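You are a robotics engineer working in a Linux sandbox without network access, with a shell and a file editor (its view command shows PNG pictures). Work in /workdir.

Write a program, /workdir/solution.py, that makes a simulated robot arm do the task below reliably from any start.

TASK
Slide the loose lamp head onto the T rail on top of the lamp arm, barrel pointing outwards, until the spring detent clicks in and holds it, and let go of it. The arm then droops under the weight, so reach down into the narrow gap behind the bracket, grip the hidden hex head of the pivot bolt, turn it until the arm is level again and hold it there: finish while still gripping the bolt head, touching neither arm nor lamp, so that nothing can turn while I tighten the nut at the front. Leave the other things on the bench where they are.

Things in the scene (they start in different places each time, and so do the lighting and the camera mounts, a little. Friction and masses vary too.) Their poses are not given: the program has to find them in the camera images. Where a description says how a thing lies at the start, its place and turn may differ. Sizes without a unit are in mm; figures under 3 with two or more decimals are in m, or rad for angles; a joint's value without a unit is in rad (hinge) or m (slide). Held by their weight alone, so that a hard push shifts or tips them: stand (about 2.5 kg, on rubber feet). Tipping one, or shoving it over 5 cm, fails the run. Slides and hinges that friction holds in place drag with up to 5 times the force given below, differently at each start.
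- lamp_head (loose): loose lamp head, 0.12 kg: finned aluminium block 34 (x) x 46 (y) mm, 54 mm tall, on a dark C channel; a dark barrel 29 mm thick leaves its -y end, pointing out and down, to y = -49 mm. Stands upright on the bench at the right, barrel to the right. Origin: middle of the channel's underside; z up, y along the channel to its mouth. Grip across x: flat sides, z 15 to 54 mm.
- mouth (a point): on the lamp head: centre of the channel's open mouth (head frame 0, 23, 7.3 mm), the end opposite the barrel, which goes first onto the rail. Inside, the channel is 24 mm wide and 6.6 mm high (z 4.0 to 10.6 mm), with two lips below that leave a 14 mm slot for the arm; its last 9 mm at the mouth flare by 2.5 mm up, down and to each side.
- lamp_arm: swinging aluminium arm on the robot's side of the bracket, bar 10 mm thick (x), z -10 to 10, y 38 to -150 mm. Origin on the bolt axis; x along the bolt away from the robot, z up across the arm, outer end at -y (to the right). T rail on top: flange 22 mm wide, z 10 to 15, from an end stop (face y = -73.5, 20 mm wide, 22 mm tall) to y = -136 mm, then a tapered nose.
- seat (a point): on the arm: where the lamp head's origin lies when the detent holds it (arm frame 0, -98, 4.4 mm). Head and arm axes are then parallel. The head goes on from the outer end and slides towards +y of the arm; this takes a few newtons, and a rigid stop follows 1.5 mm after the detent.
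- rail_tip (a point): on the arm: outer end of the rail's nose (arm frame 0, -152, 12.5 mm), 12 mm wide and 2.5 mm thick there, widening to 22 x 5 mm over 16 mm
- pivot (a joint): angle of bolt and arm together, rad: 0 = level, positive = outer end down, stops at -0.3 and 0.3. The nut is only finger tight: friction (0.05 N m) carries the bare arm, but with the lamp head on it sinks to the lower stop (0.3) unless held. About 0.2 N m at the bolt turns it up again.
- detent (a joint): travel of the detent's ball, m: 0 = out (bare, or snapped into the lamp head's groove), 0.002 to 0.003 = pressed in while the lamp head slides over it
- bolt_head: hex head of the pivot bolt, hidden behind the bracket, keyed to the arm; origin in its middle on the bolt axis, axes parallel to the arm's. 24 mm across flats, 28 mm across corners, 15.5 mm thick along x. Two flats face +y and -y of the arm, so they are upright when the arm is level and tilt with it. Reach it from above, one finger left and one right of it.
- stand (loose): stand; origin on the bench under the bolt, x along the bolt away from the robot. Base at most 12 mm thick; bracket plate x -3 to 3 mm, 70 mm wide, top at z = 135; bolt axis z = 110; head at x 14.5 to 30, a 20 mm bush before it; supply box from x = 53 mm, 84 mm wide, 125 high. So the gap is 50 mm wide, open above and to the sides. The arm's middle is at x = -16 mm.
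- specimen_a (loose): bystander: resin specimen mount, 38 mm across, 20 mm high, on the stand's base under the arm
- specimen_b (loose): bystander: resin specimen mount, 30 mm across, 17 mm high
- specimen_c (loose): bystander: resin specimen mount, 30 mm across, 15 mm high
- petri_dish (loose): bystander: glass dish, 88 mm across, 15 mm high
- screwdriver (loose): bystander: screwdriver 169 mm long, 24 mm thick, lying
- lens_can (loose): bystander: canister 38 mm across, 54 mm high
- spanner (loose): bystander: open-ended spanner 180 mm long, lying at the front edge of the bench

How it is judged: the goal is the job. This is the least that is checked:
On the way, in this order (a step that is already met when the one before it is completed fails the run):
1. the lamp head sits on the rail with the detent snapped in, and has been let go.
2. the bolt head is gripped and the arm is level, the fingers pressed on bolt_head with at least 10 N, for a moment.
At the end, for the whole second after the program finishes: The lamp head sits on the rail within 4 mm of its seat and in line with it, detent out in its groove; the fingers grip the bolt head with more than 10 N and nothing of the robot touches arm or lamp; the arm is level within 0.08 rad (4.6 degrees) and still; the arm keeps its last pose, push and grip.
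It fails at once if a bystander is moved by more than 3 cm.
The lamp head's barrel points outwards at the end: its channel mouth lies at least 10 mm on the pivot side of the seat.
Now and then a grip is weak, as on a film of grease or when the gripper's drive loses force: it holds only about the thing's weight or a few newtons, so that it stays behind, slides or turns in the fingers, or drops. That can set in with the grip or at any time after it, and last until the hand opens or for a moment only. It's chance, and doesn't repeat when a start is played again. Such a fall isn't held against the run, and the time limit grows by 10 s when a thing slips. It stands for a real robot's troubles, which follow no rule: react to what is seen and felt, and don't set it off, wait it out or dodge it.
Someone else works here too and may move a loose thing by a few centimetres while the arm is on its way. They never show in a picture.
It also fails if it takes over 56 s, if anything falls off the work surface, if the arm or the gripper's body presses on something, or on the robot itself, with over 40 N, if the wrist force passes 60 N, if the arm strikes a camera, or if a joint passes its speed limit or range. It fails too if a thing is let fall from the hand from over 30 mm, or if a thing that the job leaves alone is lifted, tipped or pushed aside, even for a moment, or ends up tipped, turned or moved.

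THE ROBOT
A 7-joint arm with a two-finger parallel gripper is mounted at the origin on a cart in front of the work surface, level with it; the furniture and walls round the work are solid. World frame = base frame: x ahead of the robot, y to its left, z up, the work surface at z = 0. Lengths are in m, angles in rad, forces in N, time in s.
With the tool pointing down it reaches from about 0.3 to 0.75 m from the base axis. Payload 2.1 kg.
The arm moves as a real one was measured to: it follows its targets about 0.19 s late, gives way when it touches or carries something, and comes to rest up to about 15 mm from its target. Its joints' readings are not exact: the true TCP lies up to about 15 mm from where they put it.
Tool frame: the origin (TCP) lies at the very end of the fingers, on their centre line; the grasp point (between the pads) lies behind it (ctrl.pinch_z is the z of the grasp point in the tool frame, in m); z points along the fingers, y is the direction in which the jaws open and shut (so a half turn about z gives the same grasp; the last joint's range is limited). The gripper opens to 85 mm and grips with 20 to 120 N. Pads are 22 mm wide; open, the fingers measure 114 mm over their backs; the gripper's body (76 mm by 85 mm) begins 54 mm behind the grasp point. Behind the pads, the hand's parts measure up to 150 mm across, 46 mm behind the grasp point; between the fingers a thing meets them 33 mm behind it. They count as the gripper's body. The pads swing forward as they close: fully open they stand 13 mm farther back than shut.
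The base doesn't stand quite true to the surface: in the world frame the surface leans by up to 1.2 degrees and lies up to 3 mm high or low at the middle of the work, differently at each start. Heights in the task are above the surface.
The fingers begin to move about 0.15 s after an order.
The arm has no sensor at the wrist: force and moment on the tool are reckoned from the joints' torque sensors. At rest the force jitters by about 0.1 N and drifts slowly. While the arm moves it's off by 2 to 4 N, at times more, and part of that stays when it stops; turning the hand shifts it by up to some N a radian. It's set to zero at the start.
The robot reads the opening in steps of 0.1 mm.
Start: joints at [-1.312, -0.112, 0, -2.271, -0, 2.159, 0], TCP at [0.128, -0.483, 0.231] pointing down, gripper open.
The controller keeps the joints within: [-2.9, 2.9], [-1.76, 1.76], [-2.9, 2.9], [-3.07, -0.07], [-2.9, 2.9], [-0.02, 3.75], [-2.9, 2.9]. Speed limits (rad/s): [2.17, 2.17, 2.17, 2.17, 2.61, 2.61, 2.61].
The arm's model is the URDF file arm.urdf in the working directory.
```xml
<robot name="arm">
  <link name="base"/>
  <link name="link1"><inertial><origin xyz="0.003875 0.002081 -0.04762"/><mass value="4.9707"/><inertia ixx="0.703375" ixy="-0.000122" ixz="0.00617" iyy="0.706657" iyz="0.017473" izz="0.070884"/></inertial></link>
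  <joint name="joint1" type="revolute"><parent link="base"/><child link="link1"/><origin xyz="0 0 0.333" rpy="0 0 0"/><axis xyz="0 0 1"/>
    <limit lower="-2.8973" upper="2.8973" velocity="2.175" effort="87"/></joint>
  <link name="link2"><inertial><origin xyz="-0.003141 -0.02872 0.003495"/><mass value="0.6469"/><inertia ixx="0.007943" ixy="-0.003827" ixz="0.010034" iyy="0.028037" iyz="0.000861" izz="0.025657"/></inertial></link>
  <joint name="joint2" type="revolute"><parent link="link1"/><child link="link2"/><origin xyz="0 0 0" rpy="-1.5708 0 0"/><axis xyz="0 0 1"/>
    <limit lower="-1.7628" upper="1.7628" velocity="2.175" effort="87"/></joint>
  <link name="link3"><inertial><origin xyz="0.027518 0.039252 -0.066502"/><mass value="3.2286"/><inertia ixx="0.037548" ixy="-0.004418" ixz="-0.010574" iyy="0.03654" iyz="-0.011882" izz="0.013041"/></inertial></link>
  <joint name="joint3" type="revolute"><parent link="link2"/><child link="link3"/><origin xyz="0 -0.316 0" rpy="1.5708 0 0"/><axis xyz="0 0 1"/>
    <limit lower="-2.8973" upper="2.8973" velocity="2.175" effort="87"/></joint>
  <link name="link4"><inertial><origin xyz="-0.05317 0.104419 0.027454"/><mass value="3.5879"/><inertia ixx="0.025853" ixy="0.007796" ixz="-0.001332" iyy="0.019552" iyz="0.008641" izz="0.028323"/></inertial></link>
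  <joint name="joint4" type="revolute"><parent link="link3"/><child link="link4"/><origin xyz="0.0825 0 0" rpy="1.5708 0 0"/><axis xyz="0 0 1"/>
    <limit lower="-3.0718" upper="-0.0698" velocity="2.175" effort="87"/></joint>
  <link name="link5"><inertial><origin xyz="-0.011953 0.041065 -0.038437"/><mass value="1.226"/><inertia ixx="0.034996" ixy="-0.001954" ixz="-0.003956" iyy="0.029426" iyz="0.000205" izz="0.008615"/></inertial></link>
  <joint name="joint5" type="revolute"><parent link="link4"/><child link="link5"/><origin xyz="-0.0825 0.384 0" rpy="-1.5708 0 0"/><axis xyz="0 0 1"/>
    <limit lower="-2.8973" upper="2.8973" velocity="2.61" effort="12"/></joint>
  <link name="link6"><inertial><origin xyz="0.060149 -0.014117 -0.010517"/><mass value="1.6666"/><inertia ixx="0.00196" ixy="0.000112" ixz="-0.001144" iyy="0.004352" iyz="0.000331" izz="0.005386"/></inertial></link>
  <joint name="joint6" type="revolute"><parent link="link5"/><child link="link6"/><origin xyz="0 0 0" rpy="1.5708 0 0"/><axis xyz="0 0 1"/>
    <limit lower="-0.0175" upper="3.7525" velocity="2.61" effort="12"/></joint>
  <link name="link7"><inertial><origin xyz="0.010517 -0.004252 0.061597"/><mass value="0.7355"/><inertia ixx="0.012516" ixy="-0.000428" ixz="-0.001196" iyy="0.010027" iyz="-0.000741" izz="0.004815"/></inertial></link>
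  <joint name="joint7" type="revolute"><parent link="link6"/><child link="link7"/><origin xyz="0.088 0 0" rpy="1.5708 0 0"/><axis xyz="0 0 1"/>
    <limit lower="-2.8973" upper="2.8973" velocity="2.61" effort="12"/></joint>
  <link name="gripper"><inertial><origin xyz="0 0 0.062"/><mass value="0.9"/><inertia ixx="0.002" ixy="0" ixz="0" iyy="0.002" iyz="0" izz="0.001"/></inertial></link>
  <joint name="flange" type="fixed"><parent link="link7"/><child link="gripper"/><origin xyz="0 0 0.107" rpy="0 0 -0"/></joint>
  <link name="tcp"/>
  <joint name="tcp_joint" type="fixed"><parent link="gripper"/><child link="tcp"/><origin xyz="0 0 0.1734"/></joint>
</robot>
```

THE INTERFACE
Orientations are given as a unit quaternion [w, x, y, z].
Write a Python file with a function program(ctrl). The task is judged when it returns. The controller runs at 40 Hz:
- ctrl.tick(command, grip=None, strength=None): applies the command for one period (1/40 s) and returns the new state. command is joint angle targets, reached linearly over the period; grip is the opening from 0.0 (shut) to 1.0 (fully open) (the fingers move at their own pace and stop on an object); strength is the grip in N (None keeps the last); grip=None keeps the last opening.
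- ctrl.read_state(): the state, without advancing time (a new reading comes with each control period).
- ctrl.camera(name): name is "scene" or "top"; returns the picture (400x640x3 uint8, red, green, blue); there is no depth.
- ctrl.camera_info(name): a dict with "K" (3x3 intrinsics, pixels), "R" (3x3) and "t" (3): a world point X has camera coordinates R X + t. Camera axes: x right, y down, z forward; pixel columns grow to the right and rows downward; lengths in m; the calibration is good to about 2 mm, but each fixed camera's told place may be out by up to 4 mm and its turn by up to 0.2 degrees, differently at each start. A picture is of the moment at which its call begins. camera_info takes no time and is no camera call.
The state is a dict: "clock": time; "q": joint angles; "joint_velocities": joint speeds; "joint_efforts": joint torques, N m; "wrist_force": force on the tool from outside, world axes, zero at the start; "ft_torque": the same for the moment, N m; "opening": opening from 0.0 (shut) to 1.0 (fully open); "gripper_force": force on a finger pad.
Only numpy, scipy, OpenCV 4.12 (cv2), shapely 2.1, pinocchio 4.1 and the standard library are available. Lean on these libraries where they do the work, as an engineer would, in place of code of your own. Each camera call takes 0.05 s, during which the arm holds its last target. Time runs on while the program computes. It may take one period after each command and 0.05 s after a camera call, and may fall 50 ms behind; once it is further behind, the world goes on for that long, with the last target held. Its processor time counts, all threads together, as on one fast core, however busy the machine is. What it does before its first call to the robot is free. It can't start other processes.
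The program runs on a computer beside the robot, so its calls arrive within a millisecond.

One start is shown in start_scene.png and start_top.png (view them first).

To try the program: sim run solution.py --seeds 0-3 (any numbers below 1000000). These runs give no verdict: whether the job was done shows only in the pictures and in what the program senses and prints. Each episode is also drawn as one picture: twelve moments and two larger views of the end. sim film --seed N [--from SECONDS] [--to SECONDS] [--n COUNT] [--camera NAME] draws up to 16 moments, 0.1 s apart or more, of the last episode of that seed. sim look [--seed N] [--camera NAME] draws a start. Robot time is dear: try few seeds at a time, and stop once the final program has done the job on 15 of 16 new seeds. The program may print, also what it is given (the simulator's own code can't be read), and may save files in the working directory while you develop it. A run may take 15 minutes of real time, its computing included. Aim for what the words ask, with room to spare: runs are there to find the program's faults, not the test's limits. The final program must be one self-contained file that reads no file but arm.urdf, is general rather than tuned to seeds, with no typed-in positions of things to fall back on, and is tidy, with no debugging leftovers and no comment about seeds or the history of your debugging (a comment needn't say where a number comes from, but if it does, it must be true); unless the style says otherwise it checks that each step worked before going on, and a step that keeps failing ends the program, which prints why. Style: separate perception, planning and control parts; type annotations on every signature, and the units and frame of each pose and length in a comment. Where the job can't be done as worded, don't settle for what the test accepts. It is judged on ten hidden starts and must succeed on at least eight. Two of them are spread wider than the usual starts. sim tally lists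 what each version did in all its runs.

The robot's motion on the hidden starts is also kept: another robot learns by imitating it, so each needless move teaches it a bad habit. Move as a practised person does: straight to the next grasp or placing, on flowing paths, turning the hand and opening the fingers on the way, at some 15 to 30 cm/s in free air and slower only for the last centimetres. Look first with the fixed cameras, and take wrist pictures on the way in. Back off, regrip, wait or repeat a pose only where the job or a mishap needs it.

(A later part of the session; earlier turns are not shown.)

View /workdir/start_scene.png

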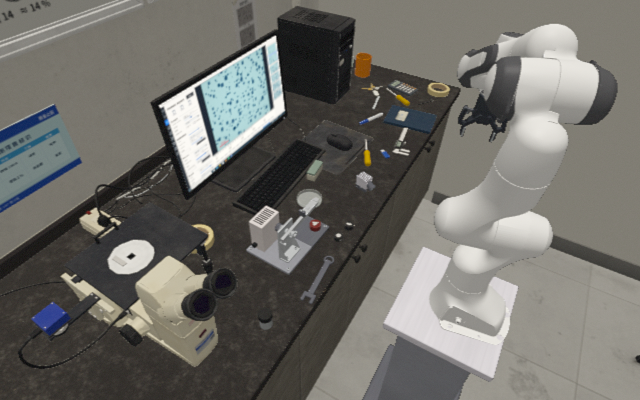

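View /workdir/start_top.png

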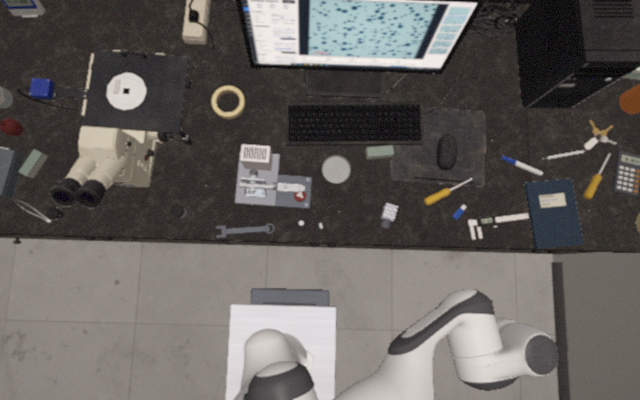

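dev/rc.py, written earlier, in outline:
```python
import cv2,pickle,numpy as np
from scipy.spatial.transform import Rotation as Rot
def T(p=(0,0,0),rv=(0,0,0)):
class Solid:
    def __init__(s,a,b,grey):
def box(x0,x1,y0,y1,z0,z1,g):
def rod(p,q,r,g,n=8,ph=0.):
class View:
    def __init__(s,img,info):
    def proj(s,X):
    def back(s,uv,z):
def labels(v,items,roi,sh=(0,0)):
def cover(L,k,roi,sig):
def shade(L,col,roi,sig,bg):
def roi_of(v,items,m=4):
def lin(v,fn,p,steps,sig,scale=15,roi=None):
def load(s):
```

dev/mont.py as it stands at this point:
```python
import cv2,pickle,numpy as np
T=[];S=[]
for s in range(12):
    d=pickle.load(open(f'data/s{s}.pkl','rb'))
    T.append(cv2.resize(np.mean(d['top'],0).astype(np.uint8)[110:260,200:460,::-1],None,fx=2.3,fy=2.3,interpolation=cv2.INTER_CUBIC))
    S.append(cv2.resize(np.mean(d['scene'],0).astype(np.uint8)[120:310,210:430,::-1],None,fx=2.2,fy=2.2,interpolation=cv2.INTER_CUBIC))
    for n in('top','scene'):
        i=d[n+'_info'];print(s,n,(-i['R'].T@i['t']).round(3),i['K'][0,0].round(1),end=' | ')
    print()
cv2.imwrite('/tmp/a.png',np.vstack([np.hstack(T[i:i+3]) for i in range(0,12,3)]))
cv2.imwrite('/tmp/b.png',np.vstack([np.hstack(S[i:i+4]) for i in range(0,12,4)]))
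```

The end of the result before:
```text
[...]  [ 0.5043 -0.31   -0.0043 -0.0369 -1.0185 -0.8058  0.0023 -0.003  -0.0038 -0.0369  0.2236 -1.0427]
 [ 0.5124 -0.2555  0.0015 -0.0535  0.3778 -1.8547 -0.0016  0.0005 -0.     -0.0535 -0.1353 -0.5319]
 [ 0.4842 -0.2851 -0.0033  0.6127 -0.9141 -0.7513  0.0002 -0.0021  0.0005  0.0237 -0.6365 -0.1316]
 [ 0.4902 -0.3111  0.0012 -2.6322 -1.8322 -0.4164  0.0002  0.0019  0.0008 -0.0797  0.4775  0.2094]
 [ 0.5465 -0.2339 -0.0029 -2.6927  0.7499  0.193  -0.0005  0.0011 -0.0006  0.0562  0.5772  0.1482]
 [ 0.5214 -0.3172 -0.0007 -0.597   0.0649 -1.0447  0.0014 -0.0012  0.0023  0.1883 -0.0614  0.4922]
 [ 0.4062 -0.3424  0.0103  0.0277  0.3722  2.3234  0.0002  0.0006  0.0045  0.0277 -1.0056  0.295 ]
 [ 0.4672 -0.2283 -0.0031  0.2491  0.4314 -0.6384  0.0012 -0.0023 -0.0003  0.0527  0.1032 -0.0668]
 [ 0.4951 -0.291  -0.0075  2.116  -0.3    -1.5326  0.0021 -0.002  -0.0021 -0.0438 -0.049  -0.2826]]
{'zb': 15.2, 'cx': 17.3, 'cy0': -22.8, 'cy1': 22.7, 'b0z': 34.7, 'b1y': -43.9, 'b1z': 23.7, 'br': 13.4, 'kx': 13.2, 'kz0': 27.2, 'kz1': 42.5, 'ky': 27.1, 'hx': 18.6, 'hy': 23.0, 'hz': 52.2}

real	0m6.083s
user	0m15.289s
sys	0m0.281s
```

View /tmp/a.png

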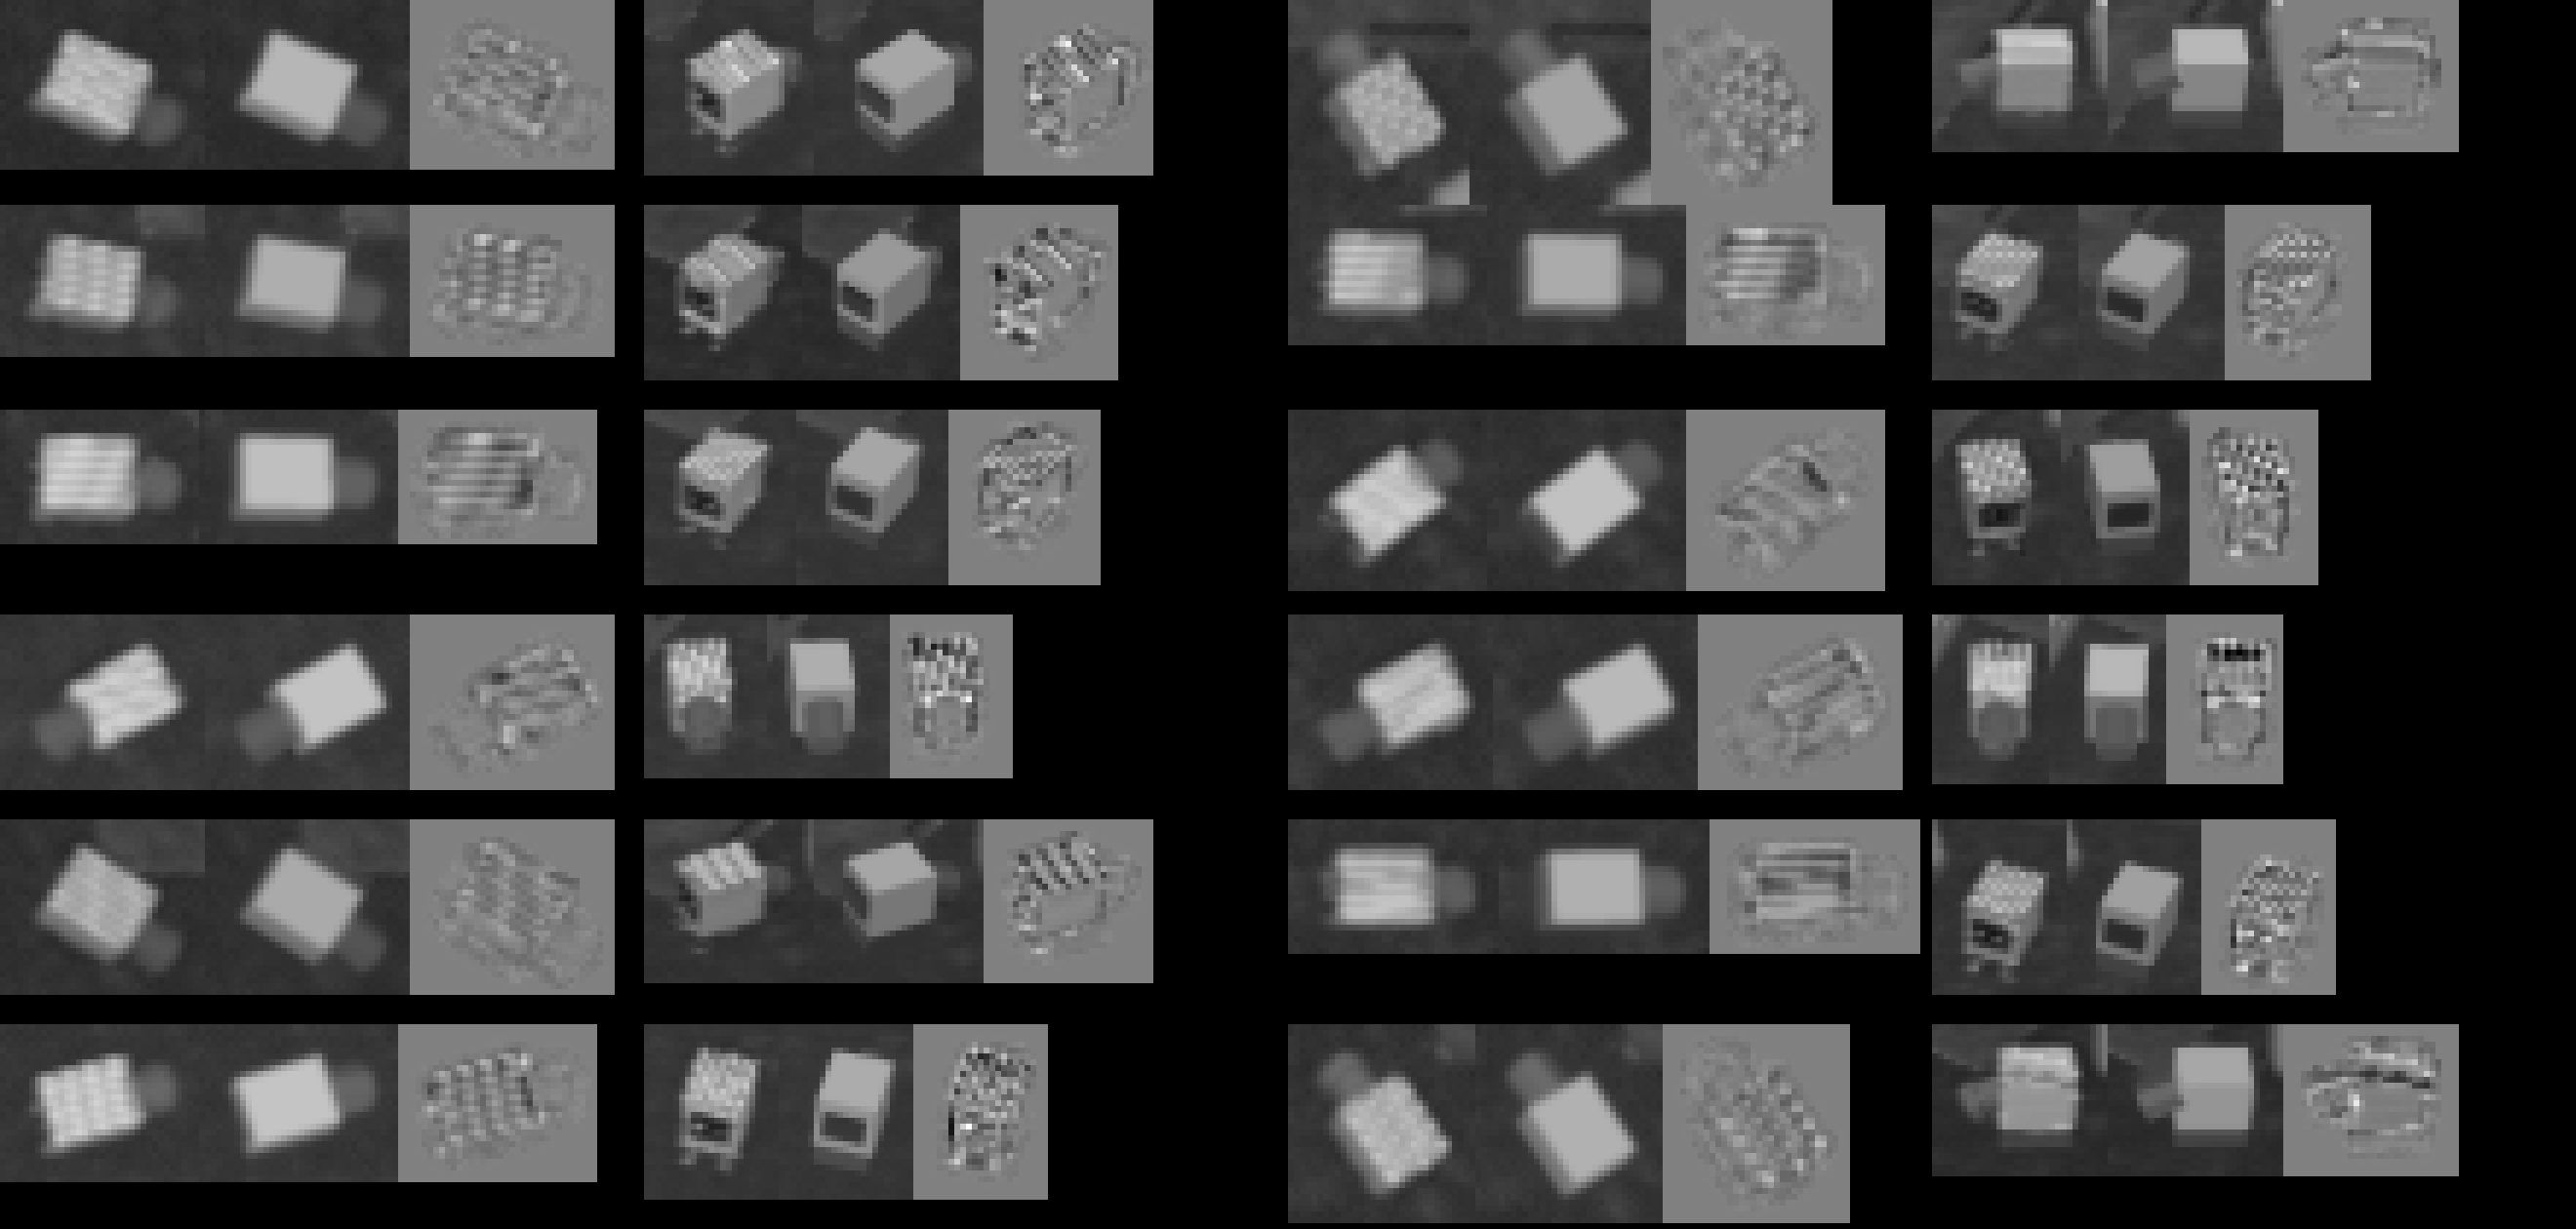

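```bash
cd /workdir; cat > dev/kin.txt <<'E'
import numpy as np, pickle, pinocchio as pin
from scipy.spatial.transform import Rotation as Rot, Slerp
model=pin.buildModelFromUrdf('arm.urdf');data=model.createData();F=model.getFrameId('tcp')
def T(p=(0,0,0),rv=(0,0,0)):
    M=np.eye(4);M[:3,:3]=Rot.from_rotvec(rv).as_matrix();M[:3,3]=p;return M
def fk(q):
    pin.framesForwardKinematics(model,data,np.array(q));return data.oMf[F].homogeneous.copy()
def ik(M,q,n=5):
    q=q.copy()
    for _ in range(n):
        C=fk(q);e=np.r_[M[:3,3]-C[:3,3],pin.log3(M[:3,:3]@C[:3,:3].T)]
        J=pin.computeFrameJacobian(model,data,q,F,pin.LOCAL_WORLD_ALIGNED)
        Ji=J.T@np.linalg.inv(J@J.T+1e-5*np.eye(6));z=np.zeros(7);z[2]=-.02*q[2]
        q+=Ji@e+z-Ji@(J@z)
    return q
E
cat dev/kin.txt - > dev/exp1.py <<'E'
def program(ctrl):
    log=[];pics=[];S={'q':ctrl.read_state()['q'].copy()};S['M']=fk(S['q'])
    def tick(g=None,st=None):
        s=ctrl.tick(S['q'],g,st);log.append((S['q'].copy(),s));return s
    def snap(tag):
        pics.append((tag,ctrl.read_state(),ctrl.camera('top'),ctrl.camera('scene')))
    def move(M,t,g=None):
        A=S['M'];sl=Slerp([0,1],Rot.from_matrix([A[:3,:3],M[:3,:3]]));n=int(t*40)
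        for i in range(1,n+1):
            u=i/n;u=u**3*(10-15*u+6*u*u);X=np.eye(4);X[:3,:3]=sl(u).as_matrix();X[:3,3]=A[:3,3]*(1-u)+M[:3,3]*u
            S['q']=ik(X,S['q']);tick(g)
        S['M']=M
    def wait(t,g=None,st=None):
        for i in range(int(t*40)):tick(g,st)
    tau=.52;z=np.array([0,np.sin(tau),-np.cos(tau)]);y=np.array([-1.,0,0]);G=np.eye(4);G[:3,:3]=np.c_[np.cross(y,z),y,z];G[:3,3]=np.array([0,-.003,.040])+.0187*z
    H=T([.481,-.268,-.003],[0,0,-.41]);A=T([.5597,.2005,.1114],[0,0,-.147])@T(rv=[-.017,0,0])
    snap('start')
    move(T([0,0,.09])@H@G,2.2,.85);wait(1);snap('pre')
    move(T([0,0,.04])@H@G,.6);wait(.5);snap('pre2')
    move(H@G,.8);wait(1);snap('at');wait(1.2,0.,60);snap('grip')
    move(T([0,0,.1])@H@G,1);wait(.5);snap('lift')
    P=A@T([-.016,-.152-.023-.03,.0052])@G
    move(P,1.5);wait(1.2);snap('preins')
    for d in([.004,0,0],[-.004,0,0],[0,0,.004],[0,0,-.004],[0,0,0]):
        move(T(d)@P,.3);wait(.7)
    snap('b')
    move(T([0,-.05,0])@P,2.5);wait(.5);snap('c')
    pickle.dump((log,pics,{n:ctrl.camera_info(n) for n in('top','scene')}),open('data/exp1.pk','wb'))
E
sim run dev/exp1.py --seeds 0; python -c "import matplotlib" ; ls pics
```

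```text
seed 0: ran (21.7 s)
  peaks (forces smoothed over 0.04 s; joint_speed as a share of its limit): {'wrist_N': 4.32, 'joint_speed': 0.31}
seed 0 drawn, picture: /workdir/pics/film_13_0.png
1 run
film_13_0.png
look_1.png
Traceback (most recent call last):
  File "<string>", line 1, in <module>
    import matplotlib
ModuleNotFoundError: No module named 'matplotlib'
```

```bash
cd /workdir; cat > dev/plot.py <<'E'
import cv2,numpy as np
def plot(t,rows,fn,W=1800,H=210):
    out=[];C=[(0,0,220),(0,160,0),(220,0,0),(0,160,200),(200,0,200),(160,160,0),(0,0,0)]
    for name,Y in rows:
        Y=np.array(Y,float).reshape(len(t),-1);im=np.full((H,W,3),255,np.uint8);lo,hi=np.nanmin(Y),np.nanmax(Y)+1e-9
        fy=lambda y:H-8-(y-lo)/(hi-lo)*(H-16);fx=lambda x:60+(x-t[0])/(t[-1]-t[0])*(W-70)
        for s in range(int(t[0])+1,int(t[-1])+1):cv2.line(im,(int(fx(s)),0),(int(fx(s)),H),(225,)*3);cv2.putText(im,str(s),(int(fx(s)),H-2),0,.4,(0,0,0))
        for y in np.linspace(lo,hi,5):cv2.line(im,(60,int(fy(y))),(W,int(fy(y))),(235,)*3);cv2.putText(im,f'{y:.3g}',(2,int(fy(y))+4),0,.4,(0,0,0))
        if lo<0<hi:cv2.line(im,(60,int(fy(0))),(W,int(fy(0))),(150,)*3)
        for k in range(Y.shape[1]):cv2.polylines(im,[np.c_[fx(np.array(t)),fy(Y[:,k])].astype(np.int32)],False,C[k],1,16)
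        cv2.putText(im,name,(70,15),0,.5,(0,0,0));im[-1]=0;out.append(im)
    cv2.imwrite(fn,np.vstack(out))
E
cat > dev/an1.py <<'E'
import sys;sys.path.insert(0,'dev');exec(open('dev/kin.txt').read())
from plot import *
from rc import sheet,View
log,pics,info=pickle.load(open('data/exp1.pk','rb'))
t=np.array([s['clock'] for c,s in log]);qc=np.array([c for c,s in log]);q=np.array([s['q'] for c,s in log])
pc=np.array([fk(x)[:3,3] for x in qc]);p=np.array([fk(x)[:3,3] for x in q])
g=lambda k:np.array([s[k] for c,s in log])
plot(t,[('pos',np.c_[pc,p]),('err mm',np.clip((p-pc)*1e3,-15,15)),('qerr',np.clip(q-qc,-.03,.03)),('F',g('wrist_force')),('M',g('ft_torque')),('open',g('opening')*85),('gf',g('gripper_force'))],'/tmp/a.png')
ims=[]
for tag,s,a,b in pics[1:]:
    for n,im in(('top',a),('scene',b)):
        v=View(im,info[n]);u=v.proj((fk(s['q'])@[0,0,-.04,1])[:3]).astype(int)
        ims.append(255*(im[u[1]-40:u[1]+40,u[0]-40:u[0]+40,::-1]/255)**.65)
sheet(ims,6,4,'/tmp/b.png');print(g('opening')[t>8][0]*85)
E
python dev/an1.py
```

View /tmp/a.png

View /tmp/b.png

View /workdir/pics/film_13_0.png

```text
33.59192037470726
```

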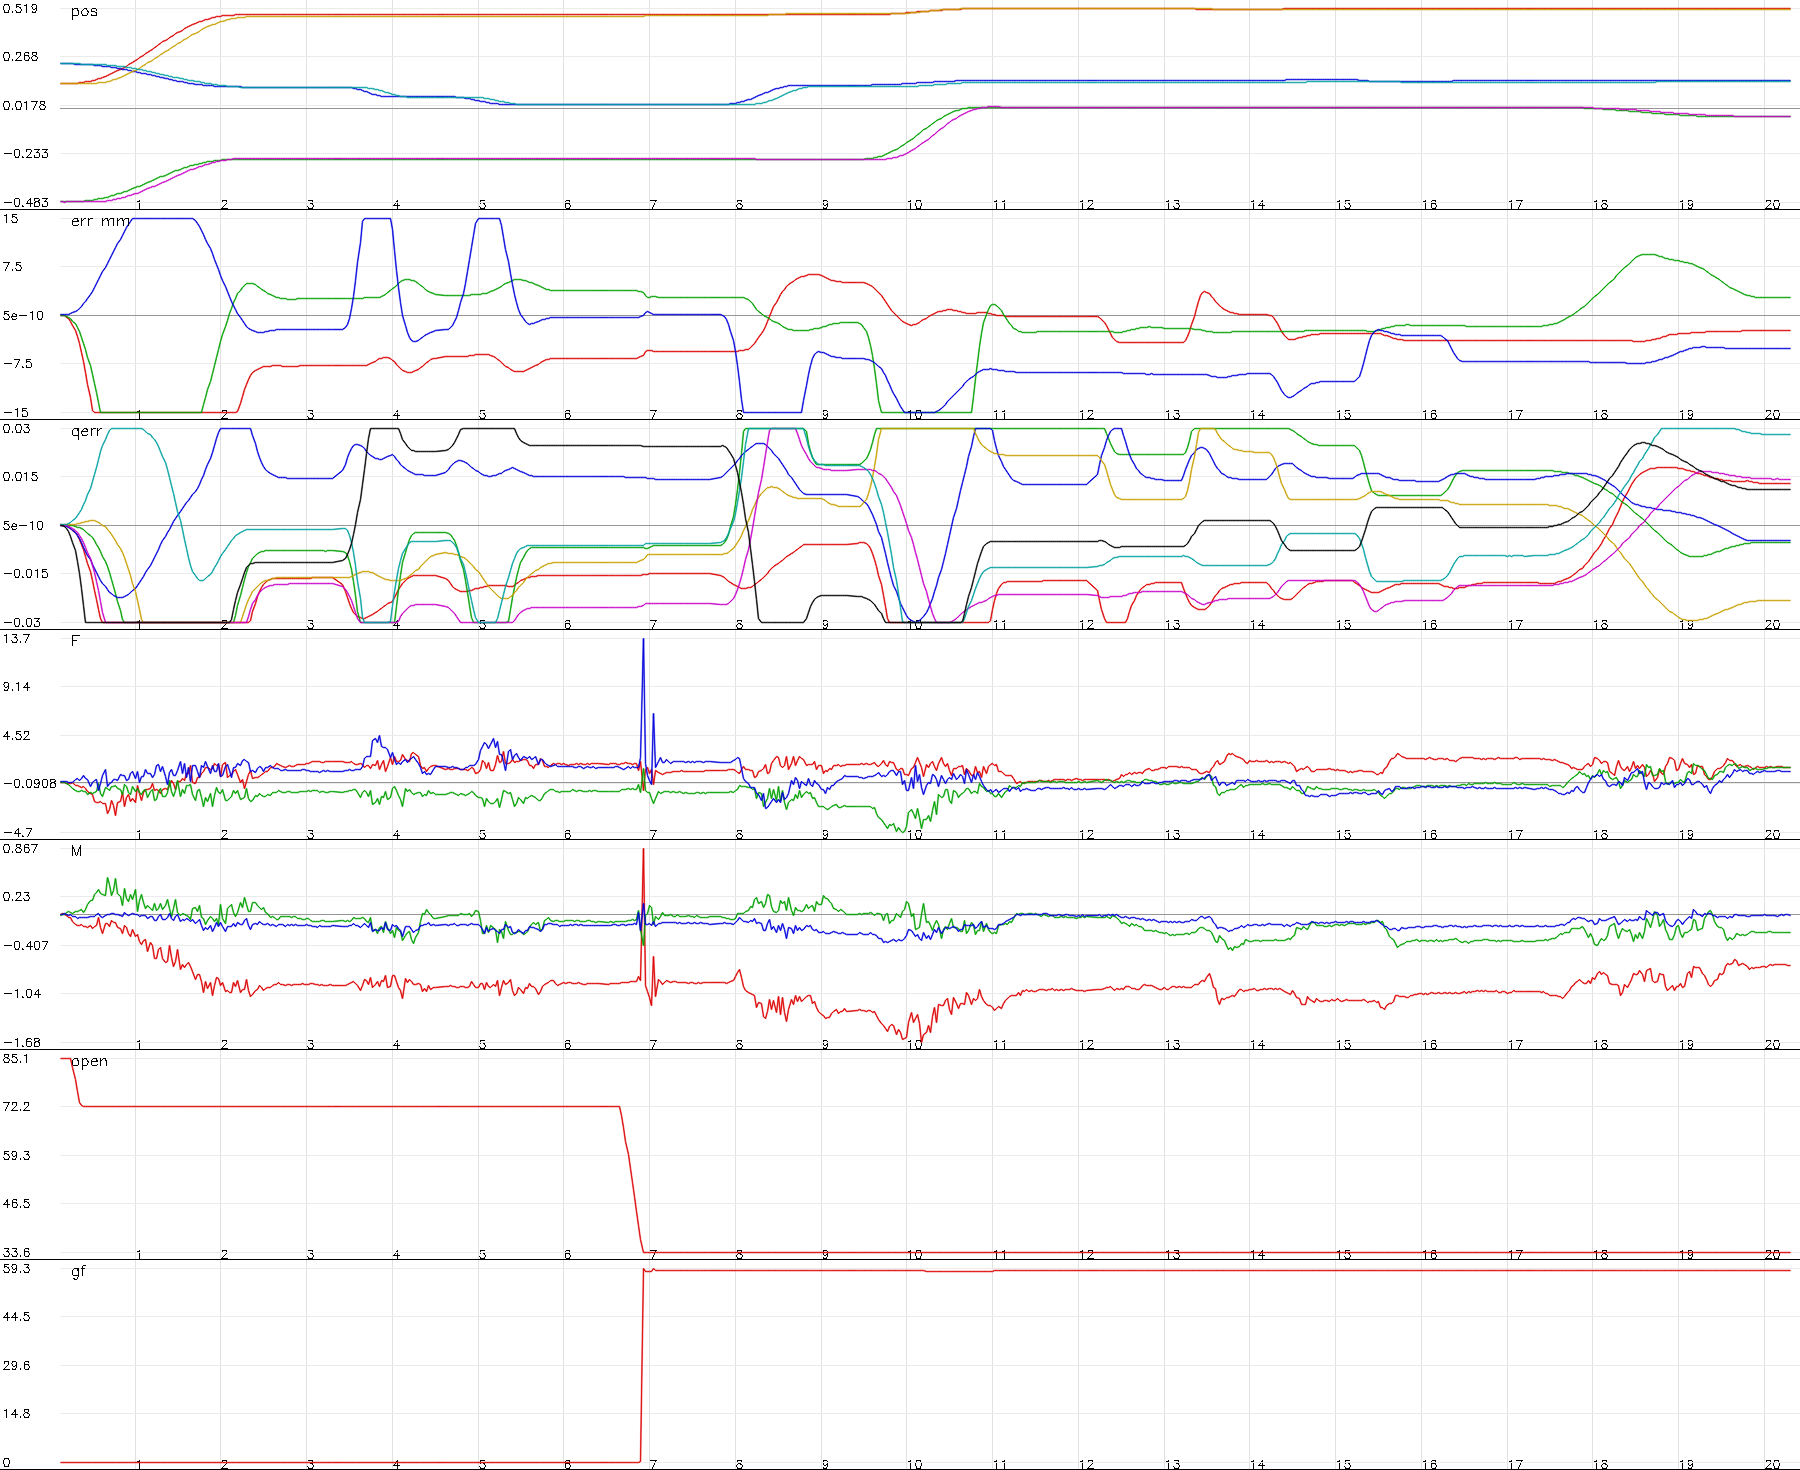

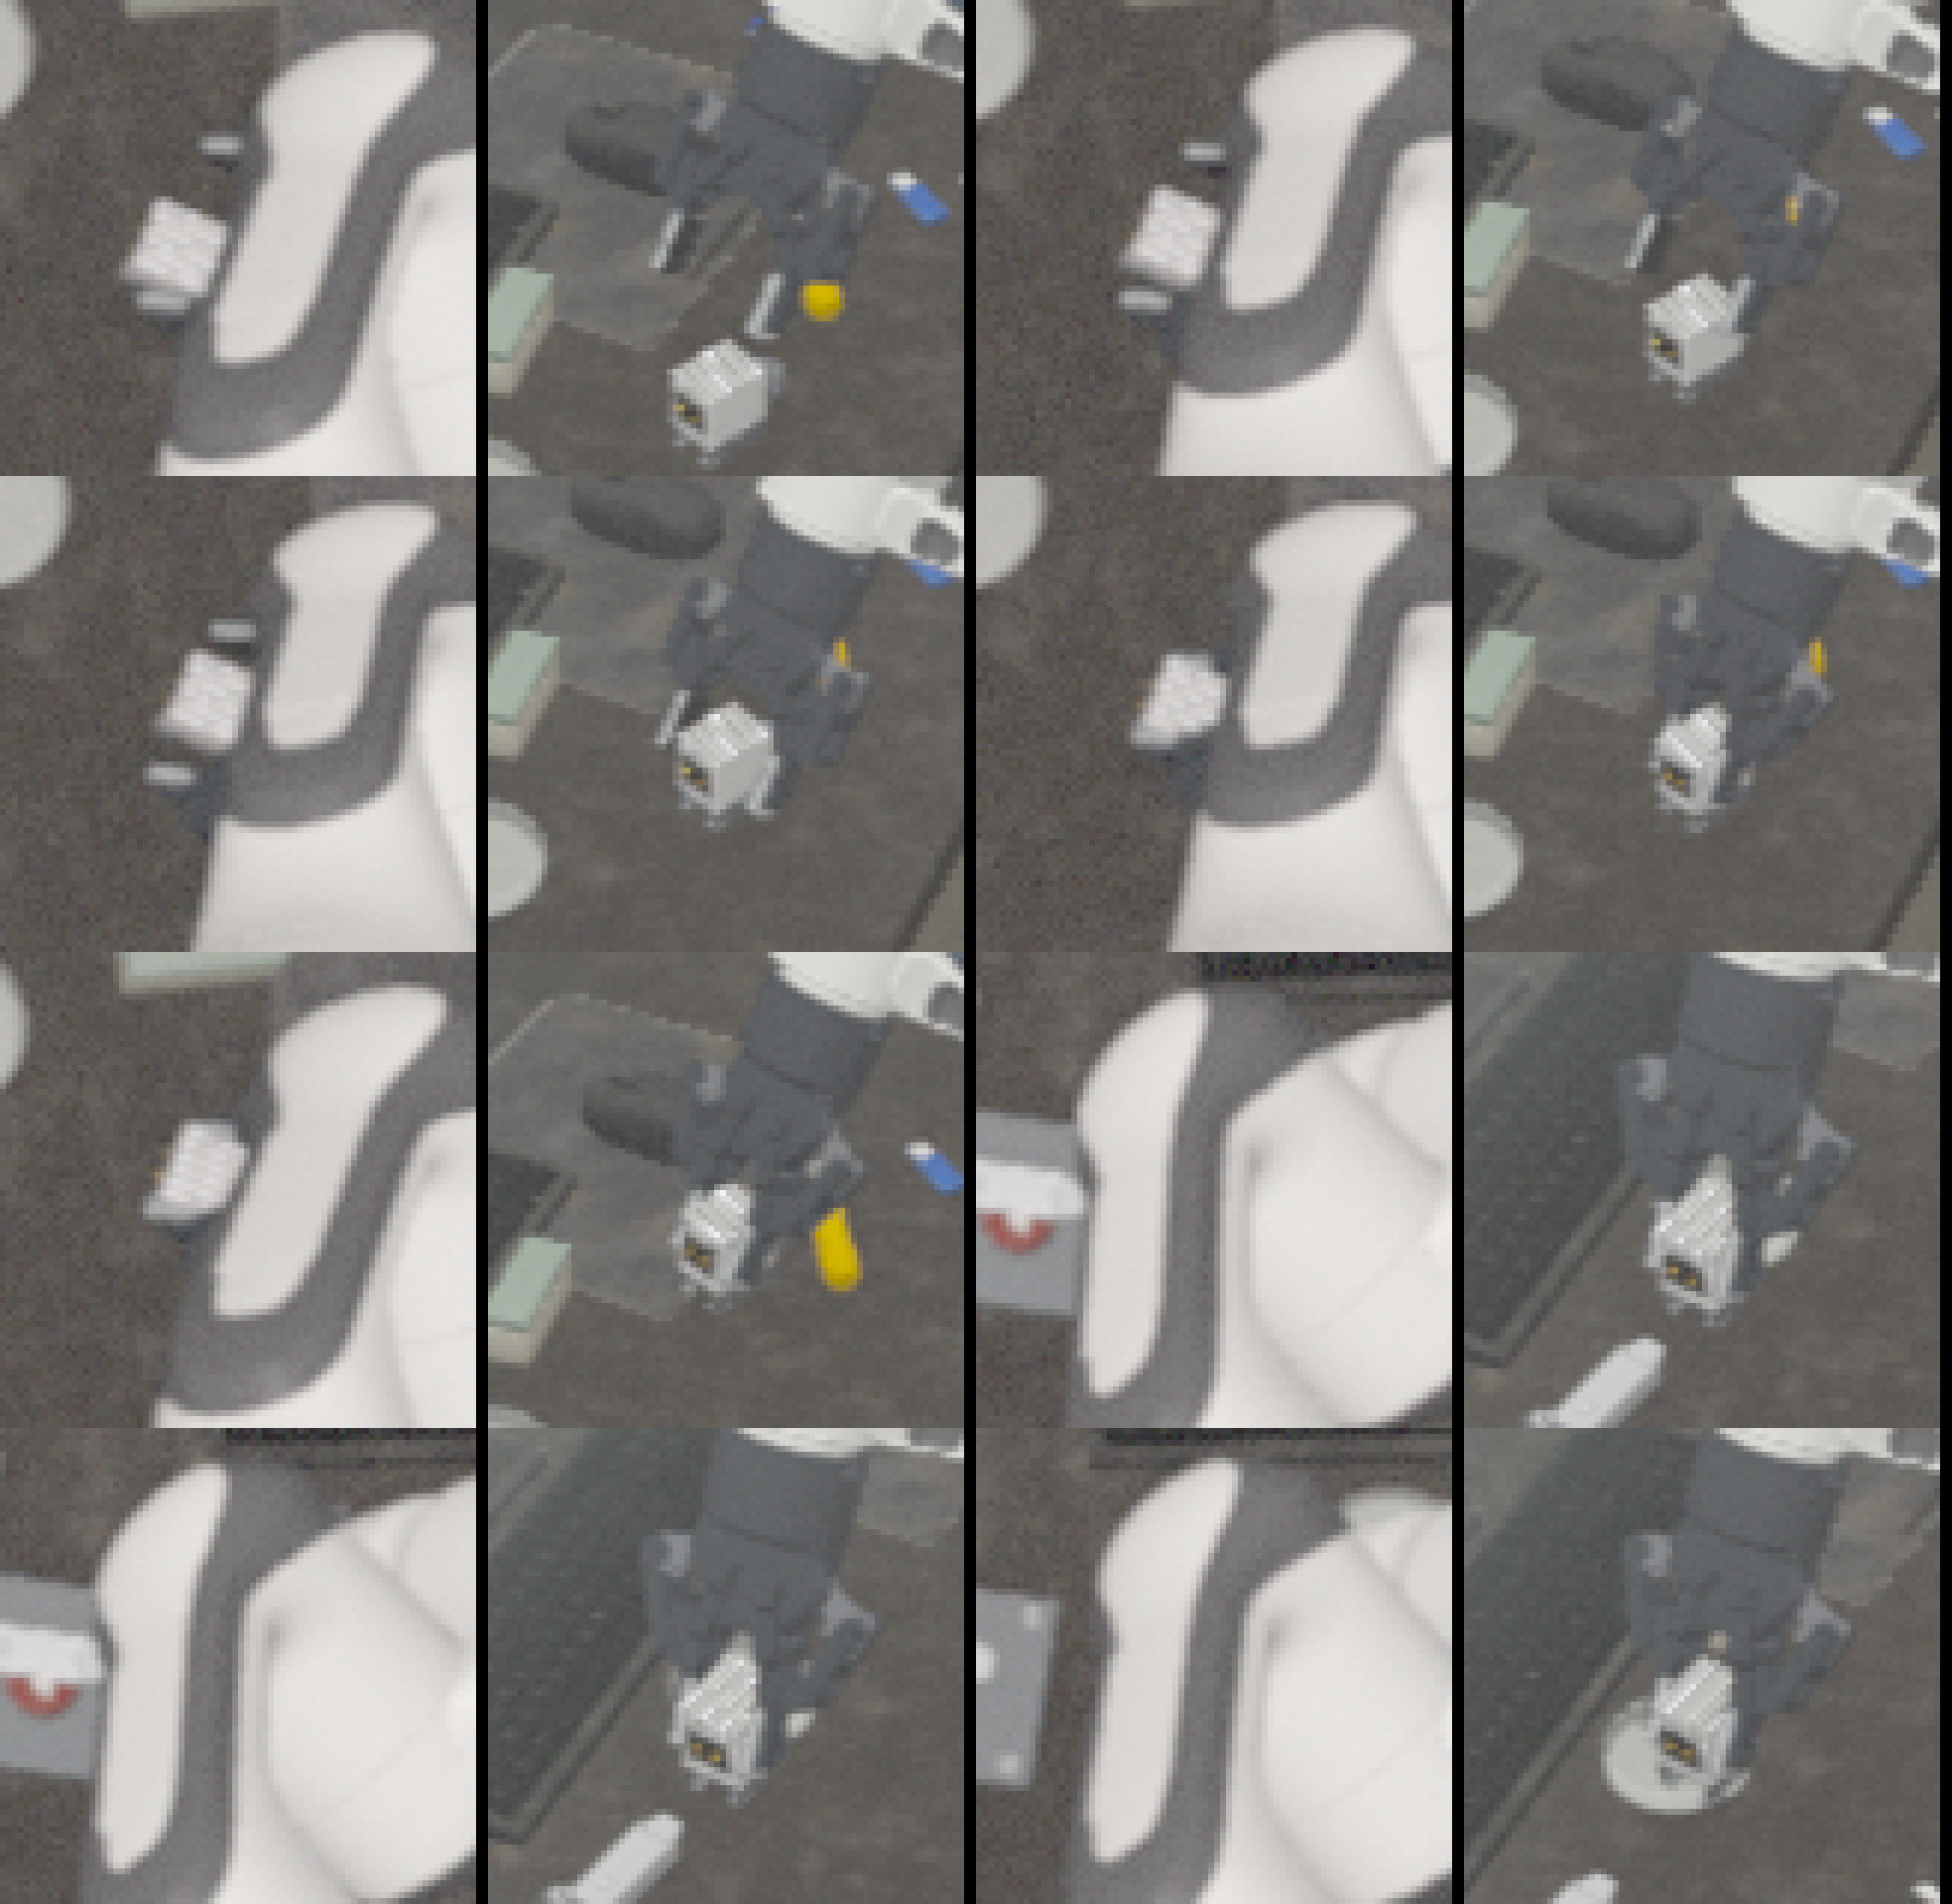

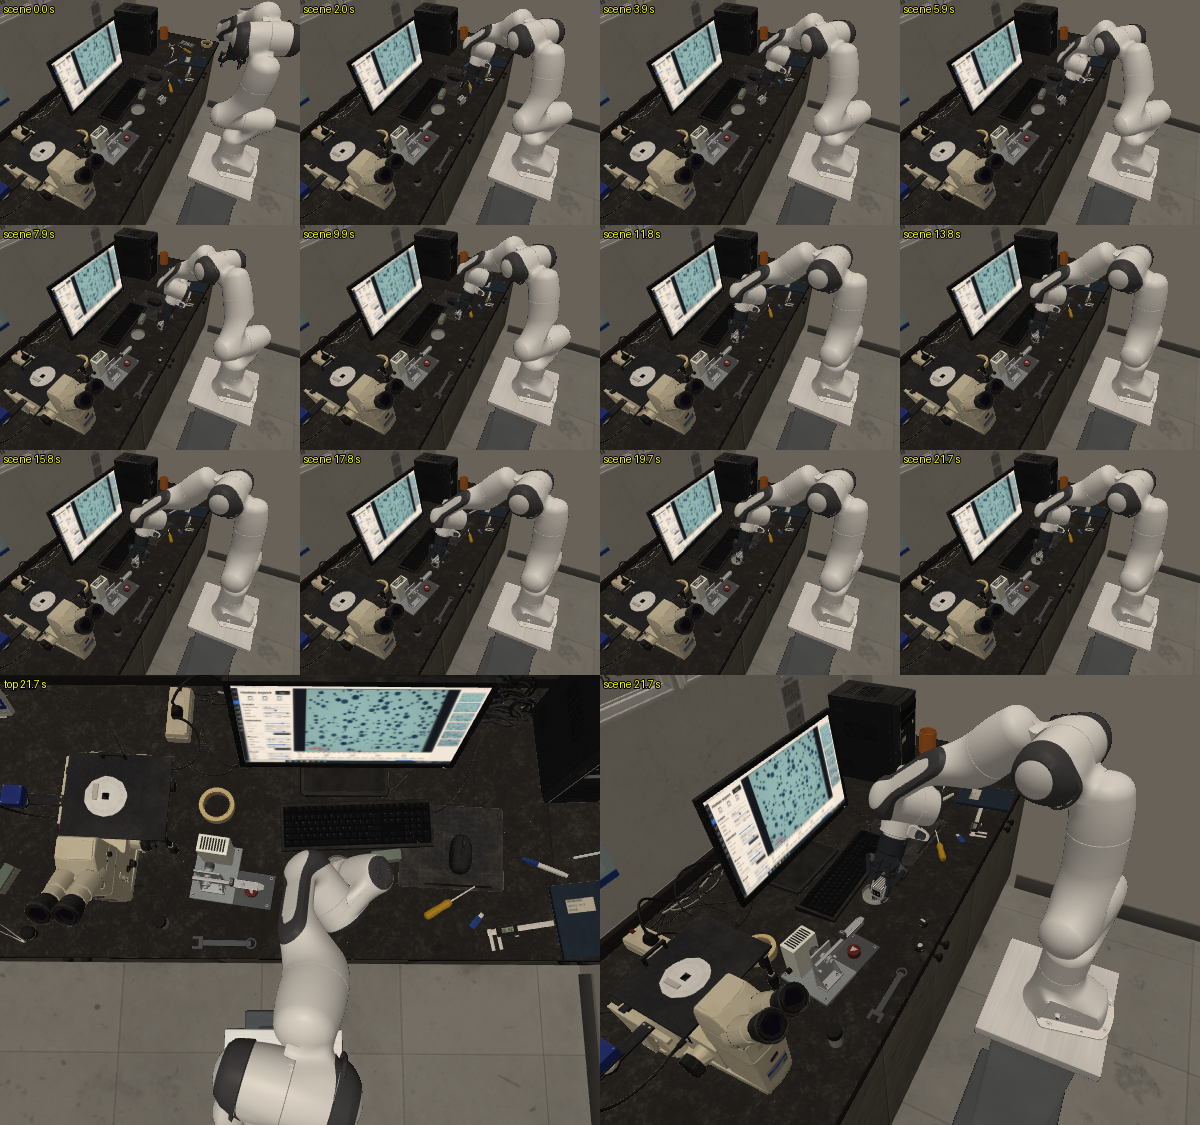

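```bash
cd /workdir; cat > dev/id.py <<'E'
import sys;sys.path.insert(0,'dev');exec(open('dev/kin.txt').read())
from plot import *
from scipy.optimize import least_squares
np.set_printoptions(suppress=True,linewidth=150,precision=3)
log,pics,info=pickle.load(open('data/exp1.pk','rb'))
t=np.array([s['clock'] for c,s in log]);qc=np.array([c for c,s in log]);g=lambda k:np.array([s[k] for c,s in log]);q=g('q');v=g('joint_velocities')
a=np.gradient(v,t,axis=0);Js=np.array([pin.computeFrameJacobian(model,data,x,F,pin.LOCAL_WORLD_ALIGNED).copy() for x in q])
Ma=np.array([pin.rnea(model,data,x,y,z)-pin.rnea(model,data,x,0*y,0*z) for x,y,z in zip(q,v,a)])
load=(t>8.2)[:,None]*Js[:,2]*1.18
for dl in(0,1,2):
    e=np.roll(qc,dl,0)-q;m=(abs(v)>.02)&((t<6.5)|(t>8.3))[:,None]
    def res(p):
        Kq,Dq,fc,ar=p[:7],p[7:14],p[14:21],p[25]
        Kx=np.repeat(p[21:23],3);Dx=np.repeat(p[23:25],3)
        tau=Kq*e-Dq*v+np.einsum('nij,ni->nj',Js,Kx*np.einsum('nij,nj->ni',Js,e)-Dx*np.einsum('nij,nj->ni',Js,v))
        return np.r_[((tau-Ma-ar*a-fc*np.sign(v)-load))[m],(Kq-[40,30,50,25,35,25,10])*3]
    r=least_squares(res,np.r_[40,30,50,25,35,25,10,4,6,5,5,3,2,1,[.5]*7,400,15,37,2,.1]);p=r.x
    print(dl,np.sqrt(np.mean(r.fun**2)),p[:7],p[7:14],p[14:21],p[21:],sep='\n')
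k=slice(0,110);plot(t[k],[('e',(qc-q)[k]),('v',v[k])],'/tmp/a.png',H=400)
E
python dev/id.py
```

```text
0
0.3083662555074739
[40.011 29.95  50.016 24.947 34.98  24.976  9.973]
[8.775 6.29  6.839 7.744 6.825 4.374 1.982]
[0.598 0.571 0.609 0.696 0.809 0.45  0.176]
[132.796   2.038  16.946   0.195   0.057]
1
0.3254888724266047
[40.008 29.936 50.015 24.966 34.988 24.98   9.965]
[7.892 6.091 5.628 7.217 6.093 4.02  1.791]
[0.572 0.518 0.609 0.715 0.819 0.444 0.185]
[143.547   2.884  15.373   0.229  -0.078]
2
0.3523401991350988
[40.001 29.925 50.011 24.981 34.993 24.982  9.963]
[7.043 5.879 4.145 6.648 5.349 3.588 1.588]
[0.523 0.46  0.622 0.716 0.834 0.446 0.209]
[146.709   4.562  12.166   0.363  -0.221]
```

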